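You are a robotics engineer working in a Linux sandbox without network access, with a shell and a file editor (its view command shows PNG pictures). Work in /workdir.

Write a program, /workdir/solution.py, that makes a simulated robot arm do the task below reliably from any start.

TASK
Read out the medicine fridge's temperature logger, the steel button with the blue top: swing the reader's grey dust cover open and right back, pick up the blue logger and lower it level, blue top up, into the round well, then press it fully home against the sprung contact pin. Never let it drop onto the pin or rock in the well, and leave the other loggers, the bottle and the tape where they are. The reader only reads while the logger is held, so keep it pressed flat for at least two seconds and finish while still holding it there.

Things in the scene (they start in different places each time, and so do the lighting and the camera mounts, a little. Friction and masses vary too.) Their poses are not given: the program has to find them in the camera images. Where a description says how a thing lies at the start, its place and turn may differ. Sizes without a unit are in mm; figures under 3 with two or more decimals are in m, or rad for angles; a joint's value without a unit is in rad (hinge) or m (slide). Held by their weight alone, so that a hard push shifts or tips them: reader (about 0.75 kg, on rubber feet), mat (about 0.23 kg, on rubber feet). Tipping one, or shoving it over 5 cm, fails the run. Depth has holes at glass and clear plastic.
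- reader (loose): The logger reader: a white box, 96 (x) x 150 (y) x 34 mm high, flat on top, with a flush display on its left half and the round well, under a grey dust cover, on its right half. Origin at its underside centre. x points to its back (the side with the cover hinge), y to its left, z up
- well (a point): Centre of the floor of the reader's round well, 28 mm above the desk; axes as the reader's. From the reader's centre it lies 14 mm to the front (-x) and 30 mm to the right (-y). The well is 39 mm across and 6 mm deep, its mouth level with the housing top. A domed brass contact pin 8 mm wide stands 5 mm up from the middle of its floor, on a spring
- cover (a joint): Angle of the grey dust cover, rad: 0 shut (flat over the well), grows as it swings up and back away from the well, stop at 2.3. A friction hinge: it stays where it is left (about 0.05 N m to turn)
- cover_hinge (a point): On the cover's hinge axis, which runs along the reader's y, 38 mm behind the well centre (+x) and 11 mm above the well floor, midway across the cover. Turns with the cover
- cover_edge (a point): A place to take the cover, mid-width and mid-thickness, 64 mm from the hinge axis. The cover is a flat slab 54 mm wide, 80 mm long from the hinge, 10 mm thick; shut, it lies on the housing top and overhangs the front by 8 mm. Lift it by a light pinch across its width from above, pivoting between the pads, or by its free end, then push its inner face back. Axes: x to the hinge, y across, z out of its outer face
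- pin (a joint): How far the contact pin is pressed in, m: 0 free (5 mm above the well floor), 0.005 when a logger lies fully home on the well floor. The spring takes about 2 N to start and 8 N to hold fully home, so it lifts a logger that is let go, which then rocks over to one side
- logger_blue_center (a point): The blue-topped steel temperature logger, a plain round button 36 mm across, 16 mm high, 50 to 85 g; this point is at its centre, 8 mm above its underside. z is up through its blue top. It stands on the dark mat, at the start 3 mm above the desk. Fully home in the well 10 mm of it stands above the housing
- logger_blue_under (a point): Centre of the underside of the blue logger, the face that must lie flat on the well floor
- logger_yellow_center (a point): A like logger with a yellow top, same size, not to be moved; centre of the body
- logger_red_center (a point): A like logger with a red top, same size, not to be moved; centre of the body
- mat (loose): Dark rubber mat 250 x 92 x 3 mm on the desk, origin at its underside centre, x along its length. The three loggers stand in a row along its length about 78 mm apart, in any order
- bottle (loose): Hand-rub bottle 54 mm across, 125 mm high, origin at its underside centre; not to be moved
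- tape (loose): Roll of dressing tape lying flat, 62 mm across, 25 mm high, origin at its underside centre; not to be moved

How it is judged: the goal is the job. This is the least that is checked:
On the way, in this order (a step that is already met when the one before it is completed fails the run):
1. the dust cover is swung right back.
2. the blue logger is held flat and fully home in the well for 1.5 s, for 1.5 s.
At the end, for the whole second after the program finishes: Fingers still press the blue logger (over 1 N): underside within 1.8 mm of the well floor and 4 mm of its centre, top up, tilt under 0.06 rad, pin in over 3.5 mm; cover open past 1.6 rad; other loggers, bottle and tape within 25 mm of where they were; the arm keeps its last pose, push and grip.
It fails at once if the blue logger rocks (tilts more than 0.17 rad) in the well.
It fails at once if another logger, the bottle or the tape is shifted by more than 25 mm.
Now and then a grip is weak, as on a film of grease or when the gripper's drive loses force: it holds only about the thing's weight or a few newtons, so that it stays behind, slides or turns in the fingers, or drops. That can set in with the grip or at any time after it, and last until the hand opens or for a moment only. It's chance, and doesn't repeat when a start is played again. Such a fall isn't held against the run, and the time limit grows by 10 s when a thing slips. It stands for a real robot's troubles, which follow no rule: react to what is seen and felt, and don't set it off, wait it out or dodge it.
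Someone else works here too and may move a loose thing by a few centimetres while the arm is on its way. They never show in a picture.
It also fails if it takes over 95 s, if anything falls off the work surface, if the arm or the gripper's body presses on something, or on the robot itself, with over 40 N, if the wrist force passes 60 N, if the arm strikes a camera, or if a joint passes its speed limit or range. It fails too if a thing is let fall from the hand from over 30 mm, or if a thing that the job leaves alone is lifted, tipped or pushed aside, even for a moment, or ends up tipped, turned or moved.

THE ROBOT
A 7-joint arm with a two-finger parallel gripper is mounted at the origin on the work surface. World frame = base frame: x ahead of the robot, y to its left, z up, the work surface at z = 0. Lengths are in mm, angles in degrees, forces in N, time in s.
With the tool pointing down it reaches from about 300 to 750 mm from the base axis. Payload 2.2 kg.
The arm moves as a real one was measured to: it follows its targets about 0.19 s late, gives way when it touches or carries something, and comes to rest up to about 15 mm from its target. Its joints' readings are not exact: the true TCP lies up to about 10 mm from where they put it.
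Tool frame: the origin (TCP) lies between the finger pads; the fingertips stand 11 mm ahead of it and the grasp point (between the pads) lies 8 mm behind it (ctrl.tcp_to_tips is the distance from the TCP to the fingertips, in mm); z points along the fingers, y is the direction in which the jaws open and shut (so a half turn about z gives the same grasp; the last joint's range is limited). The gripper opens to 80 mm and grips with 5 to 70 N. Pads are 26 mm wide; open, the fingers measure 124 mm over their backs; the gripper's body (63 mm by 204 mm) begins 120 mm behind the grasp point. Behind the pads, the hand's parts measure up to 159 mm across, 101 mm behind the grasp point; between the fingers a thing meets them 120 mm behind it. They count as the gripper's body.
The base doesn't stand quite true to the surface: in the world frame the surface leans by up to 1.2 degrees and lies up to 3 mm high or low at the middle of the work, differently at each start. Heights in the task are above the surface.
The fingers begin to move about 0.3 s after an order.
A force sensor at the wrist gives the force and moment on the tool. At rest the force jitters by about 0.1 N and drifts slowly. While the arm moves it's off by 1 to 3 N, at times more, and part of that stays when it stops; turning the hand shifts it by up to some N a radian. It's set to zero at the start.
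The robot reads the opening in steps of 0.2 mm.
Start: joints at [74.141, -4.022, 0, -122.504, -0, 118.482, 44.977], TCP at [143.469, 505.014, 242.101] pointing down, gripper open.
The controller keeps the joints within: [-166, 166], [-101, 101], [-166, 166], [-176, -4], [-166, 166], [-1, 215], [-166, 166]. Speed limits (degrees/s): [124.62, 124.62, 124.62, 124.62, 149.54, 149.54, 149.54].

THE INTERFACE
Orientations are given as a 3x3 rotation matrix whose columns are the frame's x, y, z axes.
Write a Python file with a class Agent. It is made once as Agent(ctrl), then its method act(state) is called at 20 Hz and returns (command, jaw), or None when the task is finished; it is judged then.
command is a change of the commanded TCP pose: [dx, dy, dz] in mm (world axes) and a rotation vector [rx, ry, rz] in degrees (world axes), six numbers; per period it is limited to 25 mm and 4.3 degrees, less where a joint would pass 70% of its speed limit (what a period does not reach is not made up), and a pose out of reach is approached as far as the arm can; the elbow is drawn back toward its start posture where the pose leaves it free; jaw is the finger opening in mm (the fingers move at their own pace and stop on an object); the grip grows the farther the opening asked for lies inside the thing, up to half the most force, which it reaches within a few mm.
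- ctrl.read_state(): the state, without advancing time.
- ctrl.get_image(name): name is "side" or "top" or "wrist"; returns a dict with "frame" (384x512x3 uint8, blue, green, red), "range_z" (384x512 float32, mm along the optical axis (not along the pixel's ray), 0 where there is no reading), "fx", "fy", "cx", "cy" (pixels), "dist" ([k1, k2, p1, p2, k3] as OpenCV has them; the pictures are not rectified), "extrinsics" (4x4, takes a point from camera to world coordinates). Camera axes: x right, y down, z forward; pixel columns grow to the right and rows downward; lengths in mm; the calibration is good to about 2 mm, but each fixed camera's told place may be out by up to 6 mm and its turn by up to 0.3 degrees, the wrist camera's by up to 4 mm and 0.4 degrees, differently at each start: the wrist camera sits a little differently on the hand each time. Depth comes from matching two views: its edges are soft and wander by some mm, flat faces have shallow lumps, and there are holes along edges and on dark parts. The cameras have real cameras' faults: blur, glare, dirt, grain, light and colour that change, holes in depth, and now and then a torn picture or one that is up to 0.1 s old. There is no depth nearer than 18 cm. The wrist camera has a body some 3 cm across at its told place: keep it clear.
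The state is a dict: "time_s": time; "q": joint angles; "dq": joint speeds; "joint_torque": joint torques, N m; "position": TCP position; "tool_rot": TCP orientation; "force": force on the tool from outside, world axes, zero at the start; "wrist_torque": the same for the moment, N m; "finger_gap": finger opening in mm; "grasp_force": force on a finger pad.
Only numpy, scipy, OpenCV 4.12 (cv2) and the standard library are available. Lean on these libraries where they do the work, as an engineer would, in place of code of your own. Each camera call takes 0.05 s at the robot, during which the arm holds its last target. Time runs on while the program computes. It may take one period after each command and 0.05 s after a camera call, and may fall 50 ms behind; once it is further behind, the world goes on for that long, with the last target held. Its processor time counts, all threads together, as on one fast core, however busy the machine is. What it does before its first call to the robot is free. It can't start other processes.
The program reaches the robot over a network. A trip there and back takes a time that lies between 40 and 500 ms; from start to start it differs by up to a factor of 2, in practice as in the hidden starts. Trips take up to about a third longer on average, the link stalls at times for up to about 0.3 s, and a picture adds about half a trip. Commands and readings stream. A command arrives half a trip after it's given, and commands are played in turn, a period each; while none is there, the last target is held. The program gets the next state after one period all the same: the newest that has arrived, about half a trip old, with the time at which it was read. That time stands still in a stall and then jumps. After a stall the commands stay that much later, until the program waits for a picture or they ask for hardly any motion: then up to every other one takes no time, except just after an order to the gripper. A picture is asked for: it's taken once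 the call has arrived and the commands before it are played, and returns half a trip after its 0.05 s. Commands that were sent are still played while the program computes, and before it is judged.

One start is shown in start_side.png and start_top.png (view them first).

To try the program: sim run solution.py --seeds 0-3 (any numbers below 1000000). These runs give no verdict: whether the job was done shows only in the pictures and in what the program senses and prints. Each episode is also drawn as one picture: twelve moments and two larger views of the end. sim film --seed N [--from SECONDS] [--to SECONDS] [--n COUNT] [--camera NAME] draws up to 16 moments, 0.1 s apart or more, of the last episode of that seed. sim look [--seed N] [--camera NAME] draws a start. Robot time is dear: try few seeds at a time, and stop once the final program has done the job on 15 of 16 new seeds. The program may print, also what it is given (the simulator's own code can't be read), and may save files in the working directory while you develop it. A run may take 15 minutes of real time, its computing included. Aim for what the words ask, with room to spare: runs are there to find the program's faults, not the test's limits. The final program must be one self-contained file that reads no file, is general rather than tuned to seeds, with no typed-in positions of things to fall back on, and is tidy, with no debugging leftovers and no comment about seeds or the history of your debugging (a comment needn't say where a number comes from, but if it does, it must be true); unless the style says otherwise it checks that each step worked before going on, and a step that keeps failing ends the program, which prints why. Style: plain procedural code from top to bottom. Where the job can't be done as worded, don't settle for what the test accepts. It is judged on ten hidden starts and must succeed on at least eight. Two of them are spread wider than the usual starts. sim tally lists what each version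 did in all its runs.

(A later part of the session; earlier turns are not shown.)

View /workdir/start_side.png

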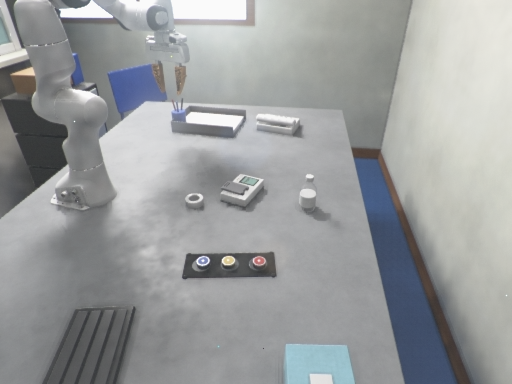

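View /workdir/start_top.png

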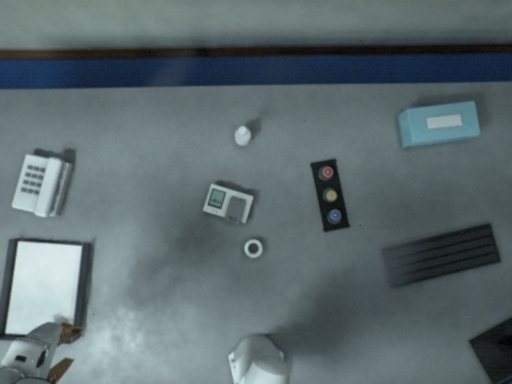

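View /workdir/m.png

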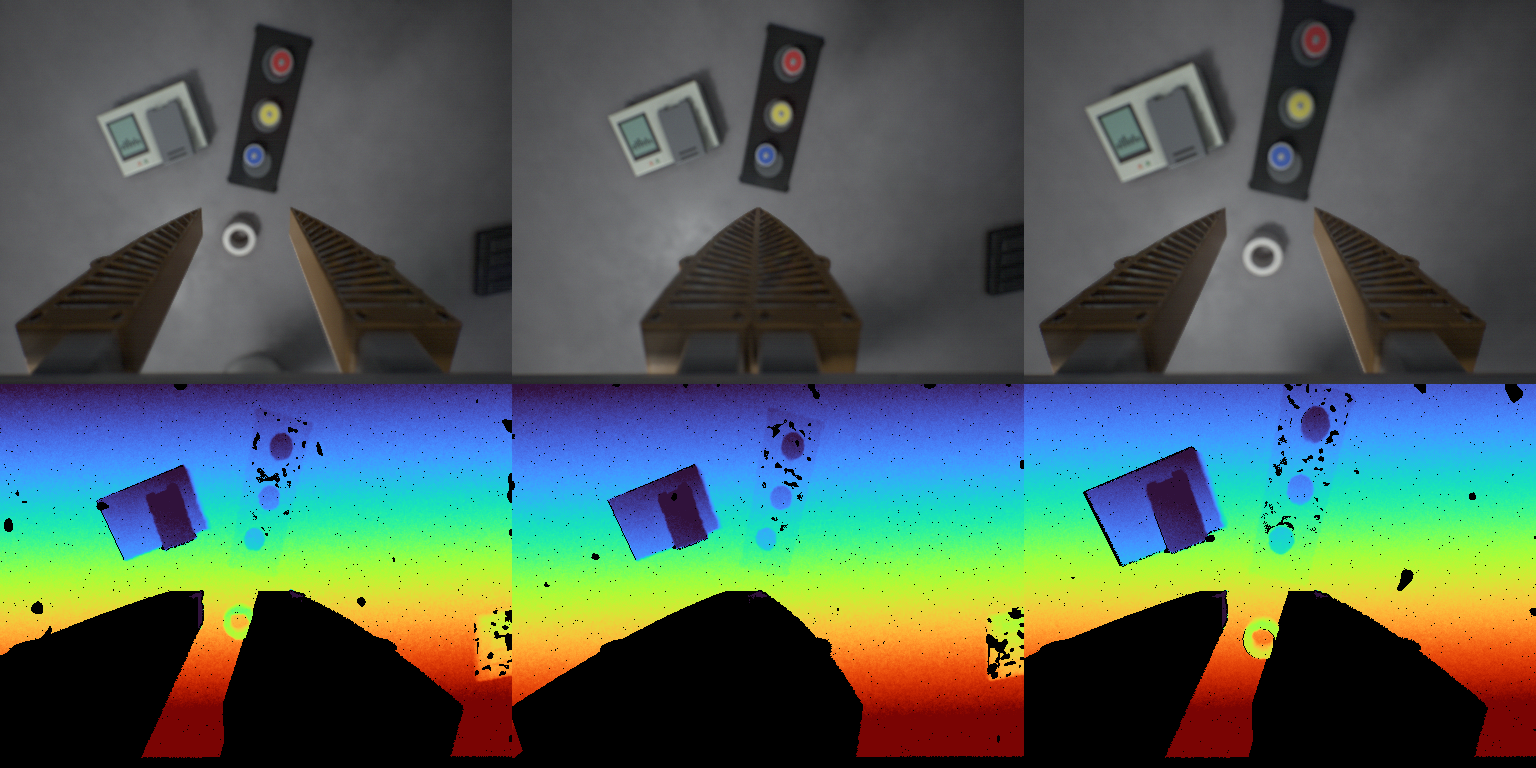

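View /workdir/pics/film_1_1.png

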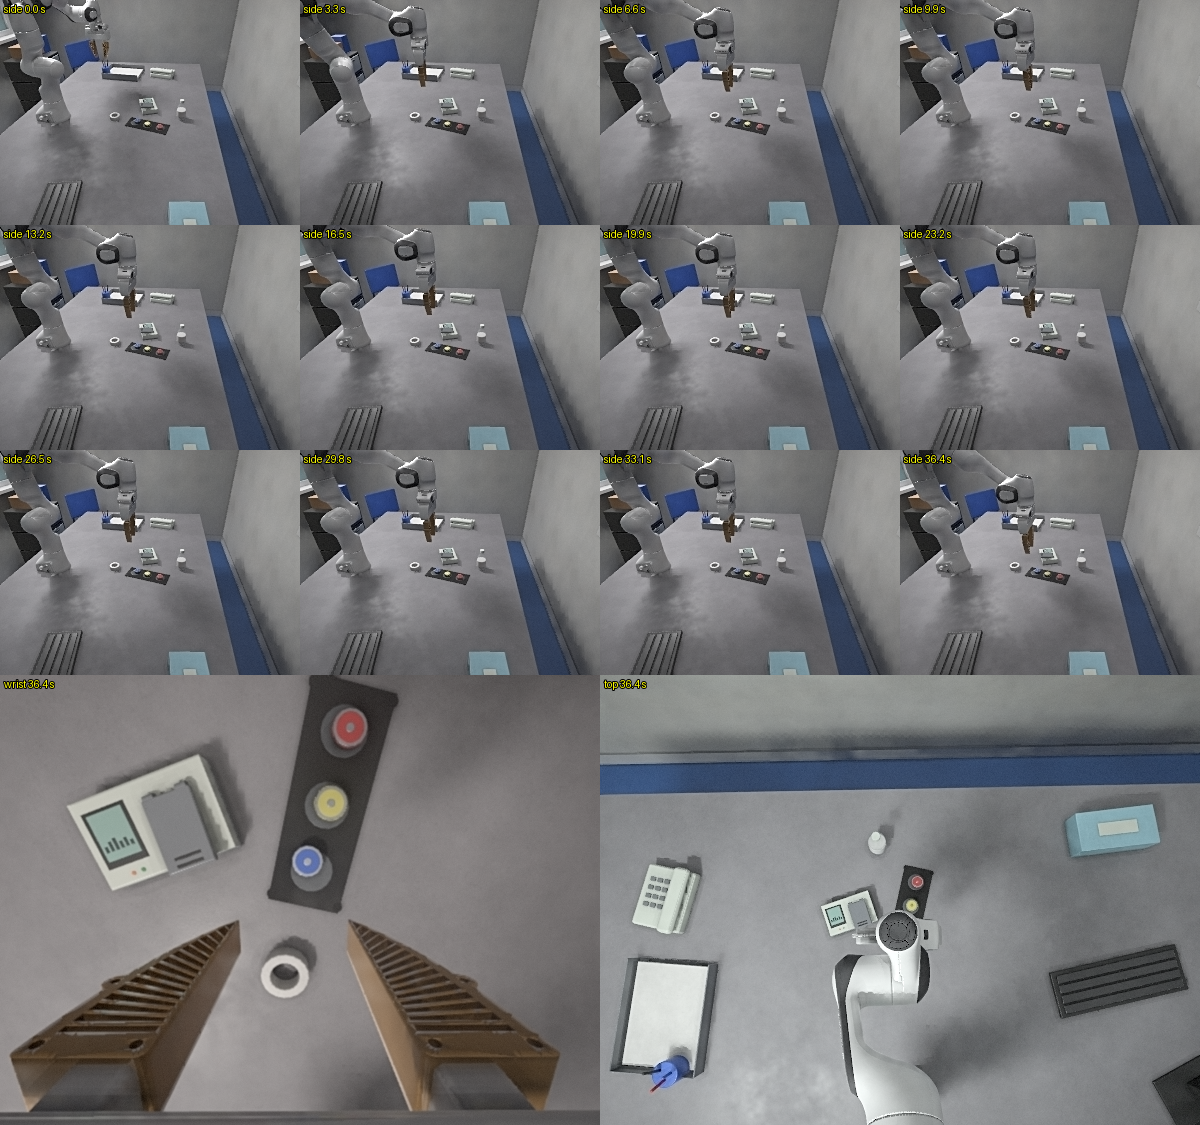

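```bash
cd /workdir; cat > dev/kin.py <<'EOF'
import numpy as np
from scipy.spatial.transform import Rotation as Rot
DH=[(0,333,0),(0,0,-90),(0,316,90),(82.5,0,90),(-82.5,384,-90),(0,0,90),(88,0,90)]
def frames(q):
    T=np.eye(4);out=[]
    for (a,d,al),t in zip(DH,np.radians(q)):
        ca,sa=np.cos(np.radians(al)),np.sin(np.radians(al));c,s=np.cos(t),np.sin(t)
        T=T@np.array([[c,-s,0,a],[s*ca,c*ca,-sa,-d*sa],[s*sa,c*sa,ca,d*ca],[0,0,0,1]]);out.append(T)
    return out
def jac(q,p):
    F=frames(q)
    return np.array([np.r_[np.cross(T[:3,2],(p-T[:3,3])/1000),T[:3,2]] for T in F]).T
EOF
cat > dev/v2.py <<'EOF'
import pickle,glob,numpy as np,cv2
from kin import *
np.set_printoptions(precision=2,suppress=True,linewidth=200)
log,imgs=pickle.load(open(glob.glob('data/p1_*')[0],'rb'))
for k in (0,50,200,-1):
    st=log[k][0];T=np.eye(4);T[:3,:3]=st['tool_rot'];T[:3,3]=st['position'];print((np.linalg.inv(frames(st['q'])[-1])@T)[:3].ravel())
for st,p,R,j in log[70::6]:
    J=jac(st['q'],st['position']);e=np.r_[(p-st['position'])/1000,Rot.from_matrix(R@st['tool_rot'].T).as_rotvec()]
    print('%.2f'%st['time_s'],p,st['q'],np.degrees(np.linalg.pinv(J)@e),st['joint_torque'])
EOF
python3 dev/v2.py
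```

```text
[  0.71   0.71  -0.    -0.    -0.71   0.71  -0.    -0.    -0.     0.     1.   301.3 ]
[  0.71   0.71  -0.    -0.    -0.71   0.71  -0.    -0.     0.     0.     1.   301.3 ]
[  0.71   0.71  -0.    -0.    -0.71   0.71  -0.    -0.     0.     0.     1.   301.3 ]
[  0.71   0.71  -0.    -0.    -0.71   0.71  -0.    -0.     0.     0.     1.   301.3 ]
4.12 [480.  -0. 230.] [  22.09  -12.78  -20.96 -133.09   -6.03  120.32   50.25] [ 0.2   0.91 -0.44  1.01  0.99  0.61 -1.37] [ -0.79 -20.76   2.95  24.17   1.43   3.29  -0.31]
4.42 [480.  -0. 230.] [  19.93  -12.68  -18.77 -133.08   -5.49  120.32   49.96] [ 0.14  0.98 -0.51  0.99  0.98  0.65 -1.5 ] [ -0.79 -20.9    2.68  24.1    1.43   3.27  -0.33]
4.73 [480.  -0. 230.] [  17.9   -12.55  -16.86 -133.08   -5.01  120.32   49.57] [ 0.15  0.98 -0.48  0.99  0.98  0.68 -1.48] [ -0.76 -21.24   2.49  24.12   1.43   3.3   -0.31]
5.01 [480.  -0. 230.] [  16.3   -12.45  -15.31 -133.08   -4.63  120.32   49.28] [ 0.13  0.97 -0.48  0.98  0.98  0.7  -1.48] [ -0.77 -21.48   2.31  24.14   1.43   3.31  -0.32]
6.06 [480.  -0. 230.] [  13.86  -12.31  -12.99 -133.08   -4.08  120.32   48.83] [ 0.13  0.96 -0.46  0.97  0.99  0.72 -1.47] [ -0.8  -21.78   2.08  24.16   1.44   3.32  -0.31]
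6.37 [480.  -0. 230.] [  13.11  -12.28  -12.25 -133.08   -3.89  120.32   48.71] [ 0.12  0.97 -0.47  0.97  0.97  0.73 -1.47] [ -0.82 -21.84   1.98  24.15   1.43   3.32  -0.32]
6.67 [480.  -0. 230.] [  11.88  -12.23  -11.09 -133.08   -3.61  120.32   48.48] [ 0.12  0.97 -0.45  0.97  0.97  0.74 -1.46] [ -0.77 -21.96   1.86  24.15   1.43   3.33  -0.31]
6.96 [480.  -0. 230.] [  10.8   -12.19  -10.05 -133.08   -3.37  120.32   48.29] [ 0.11  0.96 -0.45  0.97  0.97  0.75 -1.46] [ -0.78 -22.05   1.74  24.16   1.43   3.33  -0.31]
7.27 [480.  -0. 230.] [   9.78  -12.15   -9.07 -133.08   -3.14  120.32   48.11] [ 0.11  0.96 -0.44  0.97  0.96  0.76 -1.46] [ -0.78 -22.13   1.64  24.16   1.43   3.34  -0.31]
7.82 [480.  -0. 230.] [   8.54  -12.11   -7.88 -133.08   -2.87  120.32   47.9 ] [ 0.11  0.96 -0.43  0.96  0.97  0.76 -1.45] [ -0.76 -22.21   1.53  24.17   1.43   3.34  -0.32]
8.12 [480.  -0. 230.] [   8.09  -12.1    -7.44 -133.08   -2.76  120.32   47.82] [ 0.1   0.96 -0.44  0.96  0.96  0.77 -1.46] [ -0.8  -22.24   1.48  24.18   1.43   3.35  -0.32]
8.41 [480.  -0. 230.] [   7.43  -12.08   -6.81 -133.08   -2.61  120.32   47.7 ] [ 0.1   0.96 -0.43  0.96  0.96  0.77 -1.45] [ -0.78 -22.27   1.42  24.18   1.43   3.35  -0.31]
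8.72 [480.  -0. 230.] [   6.77  -12.07   -6.18 -133.08   -2.47  120.32   47.59] [ 0.1   0.96 -0.43  0.96  0.96  0.77 -1.45] [ -0.78 -22.3    1.35  24.18   1.43   3.35  -0.31]
9.00 [480.  -0. 230.] [   6.23  -12.06   -5.66 -133.08   -2.35  120.32   47.5 ] [ 0.1   0.96 -0.43  0.96  0.95  0.78 -1.44] [ -0.78 -22.33   1.29  24.18   1.44   3.36  -0.31]
9.58 [480.  -0. 230.] [   5.47  -12.04   -4.94 -133.08   -2.18  120.32   47.37] [ 0.1   0.96 -0.42  0.96  0.96  0.78 -1.44] [ -0.79 -22.34   1.23  24.18   1.43   3.35  -0.31]
9.88 [480.  -0. 230.] [   5.24  -12.04   -4.7  -133.08   -2.12  120.32   47.33] [ 0.09  0.96 -0.43  0.96  0.95  0.78 -1.44] [ -0.8  -22.35   1.19  24.18   1.43   3.35  -0.31]
10.17 [480.  -0. 230.] [   4.86  -12.03   -4.34 -133.08   -2.04  120.32   47.26] [ 0.09  0.96 -0.42  0.96  0.95  0.78 -1.44] [ -0.78 -22.36   1.15  24.19   1.43   3.35  -0.32]
10.48 [480.  -0. 230.] [   4.47  -12.02   -3.97 -133.08   -1.96  120.32   47.19] [ 0.09  0.96 -0.42  0.96  0.95  0.78 -1.44] [ -0.78 -22.37   1.11  24.19   1.42   3.36  -0.31]
10.78 [480.  -0. 230.] [   4.15  -12.02   -3.66 -133.08   -1.89  120.32   47.14] [ 0.09  0.96 -0.42  0.96  0.95  0.78 -1.44] [ -0.78 -22.38   1.09  24.19   1.42   3.36  -0.32]
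11.33 [500.  -0. 230.] [   3.73  -12.01   -3.26 -133.08   -1.8   120.32   47.07] [ 0.13  4.42 -0.5   4.55  1.15  0.65 -1.62] [ -0.77 -22.39   1.04  24.19   1.43   3.35  -0.31]
11.63 [500.  -0. 230.] [   3.61   -9.62   -3.17 -130.39   -1.64  120.38   46.94] [ 0.05  2.   -0.4   1.94  1.06  0.47 -1.53] [ -0.78 -24.28   1.04  23.76   1.41   3.18  -0.31]
11.93 [500.  -0. 230.] [   3.38   -8.39   -2.96 -129.46   -1.57  120.38   46.87] [ 0.03  0.76 -0.35  1.04  1.04  0.45 -1.5 ] [ -0.77 -24.95   1.01  24.35   1.43   3.2   -0.31]
12.22 [500.  -0. 230.] [   3.17   -8.39   -2.75 -129.41   -1.54  120.38   46.85] [ 0.02  0.76 -0.35  0.98  1.04  0.45 -1.5 ] [ -0.78 -24.86   0.98  24.27   1.43   3.17  -0.31]
12.53 [480.  -0. 230.] [   2.98   -8.41   -2.56 -129.45   -1.52  120.38   46.84] [ 0.01 -2.62 -0.3  -2.7   0.88  0.77 -1.35] [ -0.77 -27.16   1.    21.68   1.41   2.61  -0.31]
12.82 [480.  -0. 230.] [   2.81   -9.75   -2.39 -131.04   -1.52  120.38   46.84] [ 0.03 -1.3  -0.34 -1.08  0.9   0.73 -1.38] [ -0.79 -25.25   0.95  22.94   1.4    2.95  -0.3 ]
13.12 [480.  -0. 230.] [   2.66  -10.12   -2.24 -131.33   -1.52  120.38   46.84] [ 0.04 -0.92 -0.36 -0.8   0.93  0.72 -1.4 ] [ -0.79 -25.21   0.95  22.79   1.43   2.96  -0.3 ]
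13.43 [480.  20. 230.] [   2.52  -10.12   -2.1  -131.35   -1.5   120.38   46.83] [ 1.05 -0.89  0.95 -0.74  1.25  0.68  0.72] [ -0.78 -25.21   0.93  22.78   1.42   2.96  -0.31]
13.73 [480.  20. 230.] [   2.47  -10.12   -0.94 -131.35   -1.02  120.38   46.97] [ 0.48 -0.84  0.39 -0.7   0.9   0.69  0.49] [  0.03 -25.13   0.22  22.87   1.38   2.98   0.34]
14.03 [480.  20. 230.] [   2.47  -10.12    0.02 -131.35   -0.91  120.38   47.35] [ 0.04 -0.83 -0.14 -0.69  0.88  0.7   0.03] [ -0.07 -25.11   0.17  22.87   1.4    2.97   0.29]
14.32 [480.  20. 230.] [   2.47  -10.12    0.02 -131.35   -0.91  120.38   47.35] [ 0.04 -0.83 -0.14 -0.69  0.88  0.7   0.03] [ -0.05 -25.12   0.14  22.87   1.4    2.98   0.29]
14.63 [480.  -0. 230.] [   2.47  -10.12    0.02 -131.35   -0.91  120.38   47.35] [-0.97 -0.98 -1.45 -0.86  0.57  0.75 -2.11] [ -0.03 -25.11   0.11  22.87   1.4    2.98   0.29]
14.93 [480.  -0. 230.] [   1.7   -10.12   -0.92 -131.35   -0.91  120.38   46.76] [-0.18 -0.92 -0.54 -0.78  0.57  0.72 -1.52] [  0.3  -25.2    0.34  22.79   0.97   2.96  -0.3 ]
15.23 [480.  -0. 230.] [   1.44  -10.12   -1.01 -131.35   -0.91  120.38   46.59] [-0.02 -0.91 -0.35 -0.77  0.59  0.72 -1.36] [ -0.28 -25.2   -0.07  22.79   0.99   2.96  -0.3 ]
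15.53 [480.  -0. 230.] [   1.44  -10.12   -1.01 -131.35   -0.91  120.38   46.59] [-0.02 -0.91 -0.35 -0.77  0.59  0.72 -1.36] [ -0.35 -25.2    0.02  22.8    1.     2.97  -0.29]
15.82 [480.  -0. 250.] [   1.44  -10.19   -1.01 -131.34   -0.91  120.38   46.59] [-0.01 -2.03 -0.34  1.05  0.6  -2.29 -1.38] [ -0.42 -27.63   0.1   25.7    1.01   2.37  -0.3 ]
16.13 [480.  -0. 250.] [   1.44  -11.81   -1.01 -130.86   -0.91  119.59   46.59] [ 0.02 -0.32 -0.37  0.66  0.6  -1.51 -1.37] [ -0.45 -23.51   0.17  23.78   1.02   1.88  -0.3 ]
16.43 [480.  -0. 250.] [   1.44  -11.94   -1.01 -130.86   -0.91  119.5    46.59] [ 0.02 -0.19 -0.37  0.66  0.59 -1.42 -1.37] [ -0.49 -23.92   0.23  23.98   1.04   1.92  -0.31]
16.73 [480.  -0. 230.] [   1.44  -11.94   -1.01 -130.86   -0.91  119.5    46.59] [ 0.01  0.86 -0.39 -1.3   0.59  1.59 -1.35] [ -0.54 -23.92   0.28  23.99   1.05   1.92  -0.31]
17.03 [480.  -0. 230.] [   1.44  -11.75   -1.01 -131.5    -0.91  119.53   46.59] [ 0.01  0.7  -0.38 -0.64  0.58  1.57 -1.35] [ -0.58 -22.64   0.32  23.25   1.06   3.47  -0.31]
17.32 [480.  -0. 230.] [   1.44  -11.2    -1.01 -132.03   -0.91  119.86   46.59] [-0.    0.16 -0.37 -0.09  0.57  1.24 -1.35] [ -0.63 -23.3    0.35  23.16   1.06   3.36  -0.3 ]
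17.62 [480.  -0. 230.] [   1.44  -11.2    -1.01 -132.03   -0.91  119.88   46.59] [-0.    0.17 -0.37 -0.09  0.57  1.21 -1.35] [ -0.66 -23.3    0.41  23.14   1.06   3.35  -0.31]
17.93 [481.  -0. 230.] [   1.44  -11.2    -1.01 -132.03   -0.91  119.88   46.59] [-0.    0.34 -0.37  0.1   0.58  1.21 -1.35] [ -0.69 -23.3    0.44  23.14   1.07   3.34  -0.31]
18.23 [482.  -0. 230.] [   1.44  -11.2    -1.01 -132.03   -0.91  119.92   46.59] [-0.    0.51 -0.37  0.28  0.58  1.15 -1.36] [ -0.71 -23.03   0.47  23.42   1.08   3.36  -0.31]
18.53 [484.  -0. 230.] [   1.44  -11.2    -1.01 -132.03   -0.91  119.99   46.59] [ 0.    0.85 -0.38  0.64  0.59  1.07 -1.37] [ -0.73 -22.87   0.49  23.57   1.08   3.34  -0.31]
18.82 [485.  -0. 230.] [   1.44  -11.17   -1.01 -132.03   -0.91  120.07   46.59] [ 0.    0.99 -0.38  0.82  0.59  0.98 -1.37] [ -0.76 -22.88   0.51  23.79   1.09   3.34  -0.31]
19.12 [486.  -0. 230.] [   1.44  -11.07   -1.01 -132.03   -0.91  120.17   46.59] [-0.    1.07 -0.38  1.    0.6   0.86 -1.38] [ -0.78 -22.99   0.53  24.04   1.09   3.35  -0.31]
19.43 [487.  -0. 230.] [   1.44  -10.99   -1.01 -132.03   -0.91  120.27   46.58] [-0.    1.16 -0.38  1.19  0.6   0.75 -1.38] [ -0.79 -23.05   0.55  24.27   1.09   3.36  -0.31]
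19.73 [488.  -0. 230.] [   1.43  -10.86   -1.01 -131.91   -0.91  120.3    46.58] [ 0.    1.2  -0.37  1.24  0.61  0.72 -1.38] [ -0.78 -23.05   0.58  24.35   1.09   3.37  -0.31]
20.03 [490.  -0. 230.] [   1.42  -10.65   -1.01 -131.69   -0.91  120.3    46.57] [ 0.    1.33 -0.37  1.39  0.62  0.69 -1.38] [ -0.79 -23.18   0.61  24.31   1.09   3.35  -0.31]
20.32 [489.  -0. 230.] [   1.42  -10.45   -1.01 -131.48   -0.91  120.3    46.57] [ 0.    0.96 -0.36  1.    0.62  0.7  -1.38] [ -0.79 -23.31   0.63  24.27   1.11   3.33  -0.31]
20.62 [488.  -0. 230.] [   1.41  -10.34   -1.01 -131.37   -0.91  120.3    46.56] [ 0.    0.68 -0.35  0.71  0.62  0.71 -1.37] [ -0.78 -23.5    0.67  24.15   1.11   3.3   -0.32]
20.93 [487.  -0. 230.] [   1.41  -10.34   -1.01 -131.37   -0.91  120.3    46.56] [ 0.    0.5  -0.35  0.53  0.62  0.72 -1.36] [ -0.79 -23.63   0.67  23.97   1.1    3.26  -0.32]
21.23 [486.  -0. 230.] [   1.4   -10.34   -1.01 -131.37   -0.91  120.3    46.56] [ 0.    0.33 -0.34  0.35  0.61  0.73 -1.36] [ -0.78 -23.86   0.69  23.64   1.11   3.19  -0.32]
21.53 [484.  -0. 230.] [   1.4   -10.34   -1.01 -131.37   -0.91  120.3    46.55] [ 0.   -0.01 -0.34 -0.02  0.61  0.76 -1.35] [ -0.78 -24.01   0.7   23.44   1.12   3.14  -0.31]
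21.81 [483.  -0. 230.] [   1.4   -10.34   -1.01 -131.37   -0.91  120.3    46.55] [ 0.   -0.18 -0.34 -0.2   0.6   0.77 -1.34] [ -0.78 -24.12   0.72  23.26   1.11   3.1   -0.32]
22.13 [482.  -0. 230.] [   1.4   -10.34   -1.02 -131.37   -0.91  120.3    46.55] [ 0.01 -0.35 -0.33 -0.39  0.6   0.78 -1.34] [ -0.78 -24.26   0.73  23.09   1.11   3.06  -0.31]
22.43 [481.  -0. 230.] [   1.39  -10.34   -1.01 -131.37   -0.91  120.3    46.55] [ 0.01 -0.53 -0.33 -0.57  0.6   0.79 -1.33] [ -0.78 -24.38   0.74  22.92   1.11   3.03  -0.31]
22.73 [480.  -0. 230.] [   1.39  -10.34   -1.01 -131.4    -0.91  120.3    46.55] [ 0.01 -0.7  -0.33 -0.72  0.59  0.8  -1.33] [ -0.79 -24.66   0.76  22.73   1.12   2.99  -0.31]
23.03 [480.   2. 230.] [   1.39  -10.34   -1.   -131.47   -0.91  120.3    46.55] [ 0.1  -0.69 -0.2  -0.65  0.63  0.8  -1.11] [ -0.63 -24.78   0.9   22.82   1.15   3.02  -0.29]
23.33 [480.   3. 230.] [   1.39  -10.34   -0.9  -131.47   -0.91  120.3    46.55] [ 0.1  -0.69 -0.19 -0.65  0.65  0.8  -1.01] [ -0.63 -24.78   0.8   22.81   1.18   3.02  -0.23]
23.62 [480.   4. 230.] [   1.39  -10.34   -0.79 -131.47   -0.91  120.3    46.55] [ 0.1  -0.69 -0.18 -0.65  0.68  0.8  -0.91] [ -0.59 -24.77   0.75  22.81   1.2    3.01  -0.18]
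23.93 [480.   5. 230.] [   1.39  -10.34   -0.69 -131.47   -0.91  120.3    46.55] [ 0.1  -0.69 -0.17 -0.64  0.71  0.8  -0.82] [ -0.51 -24.77   0.74  22.81   1.23   3.02  -0.15]
24.23 [480.   6. 230.] [   1.39  -10.34   -0.6  -131.47   -0.91  120.3    46.55] [ 0.11 -0.69 -0.16 -0.64  0.73  0.8  -0.72] [ -0.25 -24.76   0.91  22.82   1.28   3.02  -0.09]
24.51 [480.   8. 230.] [   1.39  -10.34   -0.51 -131.47   -0.91  120.3    46.55] [ 0.16 -0.68 -0.07 -0.63  0.77  0.79 -0.51] [ -0.16 -24.77   0.9   22.82   1.31   3.02  -0.03]
24.83 [480.   9. 230.] [   1.39  -10.34   -0.39 -131.47   -0.91  120.3    46.55] [ 0.16 -0.68 -0.07 -0.63  0.8   0.79 -0.41] [ -0.14 -24.76   0.75  22.82   1.33   3.02   0.01]
25.13 [480.  10. 230.] [   1.39  -10.34   -0.29 -131.47   -0.91  120.3    46.55] [ 0.16 -0.67 -0.06 -0.63  0.82  0.79 -0.31] [ -0.05 -24.76   0.71  22.82   1.35   3.02   0.06]
25.42 [480.   9. 230.] [   1.39  -10.34   -0.2  -131.47   -0.91  120.3    46.55] [ 0.07 -0.68 -0.17 -0.63  0.82  0.79 -0.43] [  0.06 -24.75   0.69  22.83   1.37   3.02   0.09]
25.73 [480.   8. 230.] [   1.39  -10.34   -0.2  -131.47   -0.91  120.3    46.55] [ 0.01 -0.68 -0.24 -0.63  0.8   0.79 -0.53] [ -0.3  -24.76   0.25  22.82   1.31   3.01   0.06]
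26.02 [480.   6. 230.] [   1.39  -10.34   -0.2  -131.47   -0.91  120.3    46.55] [-0.09 -0.69 -0.37 -0.64  0.77  0.8  -0.75] [ -0.55 -24.75  -0.07  22.81   1.28   3.01   0.04]
26.33 [480.   5. 230.] [   1.39  -10.34   -0.2  -131.47   -0.91  120.3    46.55] [-0.14 -0.69 -0.44 -0.65  0.76  0.8  -0.85] [ -0.77 -24.76  -0.34  22.81   1.24   3.02   0.02]
26.63 [480.   4. 230.] [   1.34  -10.34   -0.2  -131.47   -0.91  120.3    46.55] [-0.16 -0.69 -0.48 -0.65  0.75  0.8  -0.97] [ -0.75 -24.76  -0.43  22.81   1.23   3.02  -0.03]
26.80 [480.   3. 230.] [   1.28  -10.34   -0.2  -131.47   -0.91  120.3    46.55] [-0.18 -0.7  -0.52 -0.65  0.74  0.8  -1.08] [ -0.8  -24.76  -0.55  22.81   1.2    3.01  -0.06]
27.23 [480.   2. 230.] [   1.13  -10.34   -0.2  -131.47   -0.91  120.3    46.55] [-0.15 -0.7  -0.51 -0.65  0.74  0.8  -1.2 ] [ -0.86 -24.76  -0.71  22.81   1.16   3.01  -0.13]
27.52 [480.  -0. 230.] [   1.02  -10.34   -0.2  -131.47   -0.91  120.3    46.55] [-0.2  -0.7  -0.59 -0.66  0.72  0.81 -1.42] [ -0.84 -24.76  -0.79  22.81   1.12   3.01  -0.2 ]
27.83 [480.  -0. 231.] [   0.89  -10.34   -0.2  -131.47   -0.91  120.3    46.55] [-0.14 -0.76 -0.53 -0.57  0.73  0.66 -1.43] [ -0.77 -24.76  -0.78  22.8    1.11   3.01  -0.25]
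28.13 [480.  -0. 232.] [   0.84  -10.34   -0.2  -131.47   -0.91  120.3    46.55] [-0.11 -0.82 -0.5  -0.47  0.74  0.5  -1.44] [ -0.77 -24.98  -0.73  23.02   1.11   2.98  -0.25]
28.43 [480.  -0. 233.] [   0.84  -10.34   -0.2  -131.47   -0.91  120.3    46.55] [-0.11 -0.88 -0.5  -0.38  0.74  0.35 -1.44] [ -0.79 -25.2   -0.7   23.25   1.11   2.95  -0.25]
28.73 [480.  -0. 234.] [   0.83  -10.42   -0.2  -131.47   -0.91  120.3    46.55] [-0.1  -0.85 -0.5  -0.29  0.74  0.2  -1.44] [ -0.78 -25.29  -0.67  23.49   1.11   2.83  -0.25]
29.03 [480.  -0. 236.] [   0.83  -10.53   -0.2  -131.47   -0.91  120.3    46.55] [-0.1  -0.85 -0.5  -0.1   0.75 -0.1  -1.45] [ -0.78 -25.18  -0.64  23.57   1.11   2.74  -0.23]
29.33 [480.  -0. 237.] [   0.82  -10.64   -0.2  -131.47   -0.91  120.3    46.55] [-0.09 -0.8  -0.5  -0.01  0.75 -0.25 -1.45] [ -0.79 -25.07  -0.62  23.63   1.12   2.66  -0.25]
29.62 [480.  -0. 238.] [   0.82  -10.75   -0.2  -131.47   -0.91  120.3    46.55] [-0.09 -0.75 -0.5   0.09  0.75 -0.4  -1.45] [ -0.78 -25.    -0.6   23.69   1.12   2.6   -0.26]
29.93 [480.  -0. 239.] [   0.81  -10.86   -0.2  -131.47   -0.91  120.3    46.55] [-0.08 -0.69 -0.5   0.18  0.75 -0.55 -1.45] [ -0.78 -24.91  -0.59  23.77   1.13   2.52  -0.25]
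30.23 [480.  -0. 240.] [   0.81  -10.96   -0.2  -131.47   -0.91  120.3    46.55] [-0.08 -0.64 -0.5   0.28  0.75 -0.7  -1.46] [ -0.79 -25.02  -0.56  24.02   1.13   2.42  -0.26]
30.52 [480.  -0. 238.] [   0.8   -11.05   -0.2  -131.47   -0.91  120.3    46.55] [-0.08 -0.44 -0.5   0.09  0.75 -0.4  -1.45] [ -0.78 -24.67  -0.55  23.74   1.13   2.41  -0.25]
30.83 [480.  -0. 237.] [   0.8   -11.05   -0.2  -131.47   -0.91  120.3    46.55] [-0.08 -0.38 -0.5  -0.    0.75 -0.25 -1.45] [ -0.79 -24.45  -0.53  23.53   1.13   2.45  -0.25]
31.12 [480.  -0. 236.] [   0.8   -11.05   -0.2  -131.47   -0.91  120.3    46.55] [-0.08 -0.33 -0.5  -0.1   0.75 -0.1  -1.45] [ -0.78 -24.23  -0.53  23.3    1.13   2.48  -0.26]
31.43 [480.  -0. 235.] [   0.8   -11.05   -0.2  -131.47   -0.91  120.3    46.55] [-0.08 -0.27 -0.49 -0.19  0.75  0.05 -1.45] [ -0.78 -24.01  -0.51  23.07   1.14   2.51  -0.26]
31.73 [480.  -0. 234.] [   0.79  -11.05   -0.2  -131.49   -0.91  120.3    46.55] [-0.07 -0.21 -0.49 -0.26  0.75  0.2  -1.44] [ -0.79 -23.67  -0.49  22.77   1.15   2.59  -0.26]
32.02 [480.  -0. 232.] [   0.79  -11.05   -0.2  -131.6    -0.91  120.3    46.55] [-0.07 -0.1  -0.49 -0.34  0.74  0.5  -1.44] [ -0.78 -23.62  -0.49  22.84   1.14   2.73  -0.27]
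32.33 [480.  -0. 231.] [   0.79  -11.05   -0.2  -131.71   -0.91  120.3    46.55] [-0.08 -0.04 -0.49 -0.32  0.74  0.65 -1.44] [ -0.79 -23.57  -0.48  22.89   1.14   2.83  -0.25]
32.62 [480.  -0. 230.] [   0.79  -11.05   -0.2  -131.82   -0.91  120.3    46.55] [-0.08  0.02 -0.49 -0.3   0.74  0.8  -1.44] [ -0.79 -23.5   -0.47  22.9    1.14   2.93  -0.26]
32.93 [478.96  -0.   222.72] [   0.79  -11.05   -0.2  -131.92   -0.91  120.3    46.55] [-0.08  0.26 -0.49 -1.06  0.73  1.91 -1.42] [ -0.78 -23.41  -0.46  22.89   1.14   3.02  -0.26]
33.23 [475.  -0. 195.] [   0.79  -11.03   -0.2  -132.55   -0.91  120.76   46.55] [-0.08  1.25 -0.5  -3.65  0.69  5.68 -1.36] [ -0.78 -21.99  -0.45  21.95   1.14   3.3   -0.26]
33.53 [471.04  -0.   167.28] [   0.78   -9.98   -0.2  -135.46   -0.91  124.68   46.55] [-0.1   1.82 -0.49 -3.49  0.69  6.11 -1.36] [ -0.79 -22.78  -0.44  22.14   1.1    3.33  -0.25]
33.83 [470.   0. 160.] [   0.77   -8.23   -0.2  -138.23   -0.91  129.04   46.55] [-0.12  0.83 -0.46 -1.16  0.73  2.96 -1.43] [ -0.78 -24.11  -0.4   22.16   1.07   3.38  -0.24]
34.12 [470.   0. 160.] [   0.75   -7.49   -0.2  -139.16   -0.91  130.63   46.55] [-0.12  0.13 -0.44 -0.19  0.76  1.37 -1.46] [ -0.78 -24.18  -0.38  21.66   1.06   3.37  -0.23]
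34.42 [470.   0. 160.] [   0.75   -7.49   -0.2  -139.16   -0.91  130.7    46.55] [-0.12  0.13 -0.44 -0.19  0.76  1.31 -1.46] [ -0.78 -24.16  -0.38  21.64   1.06   3.34  -0.24]
34.73 [470.   0. 160.] [   0.75   -7.49   -0.2  -139.16   -0.91  130.7    46.55] [-0.12  0.13 -0.44 -0.19  0.76  1.31 -1.46] [ -0.78 -24.15  -0.37  21.64   1.06   3.34  -0.24]
```

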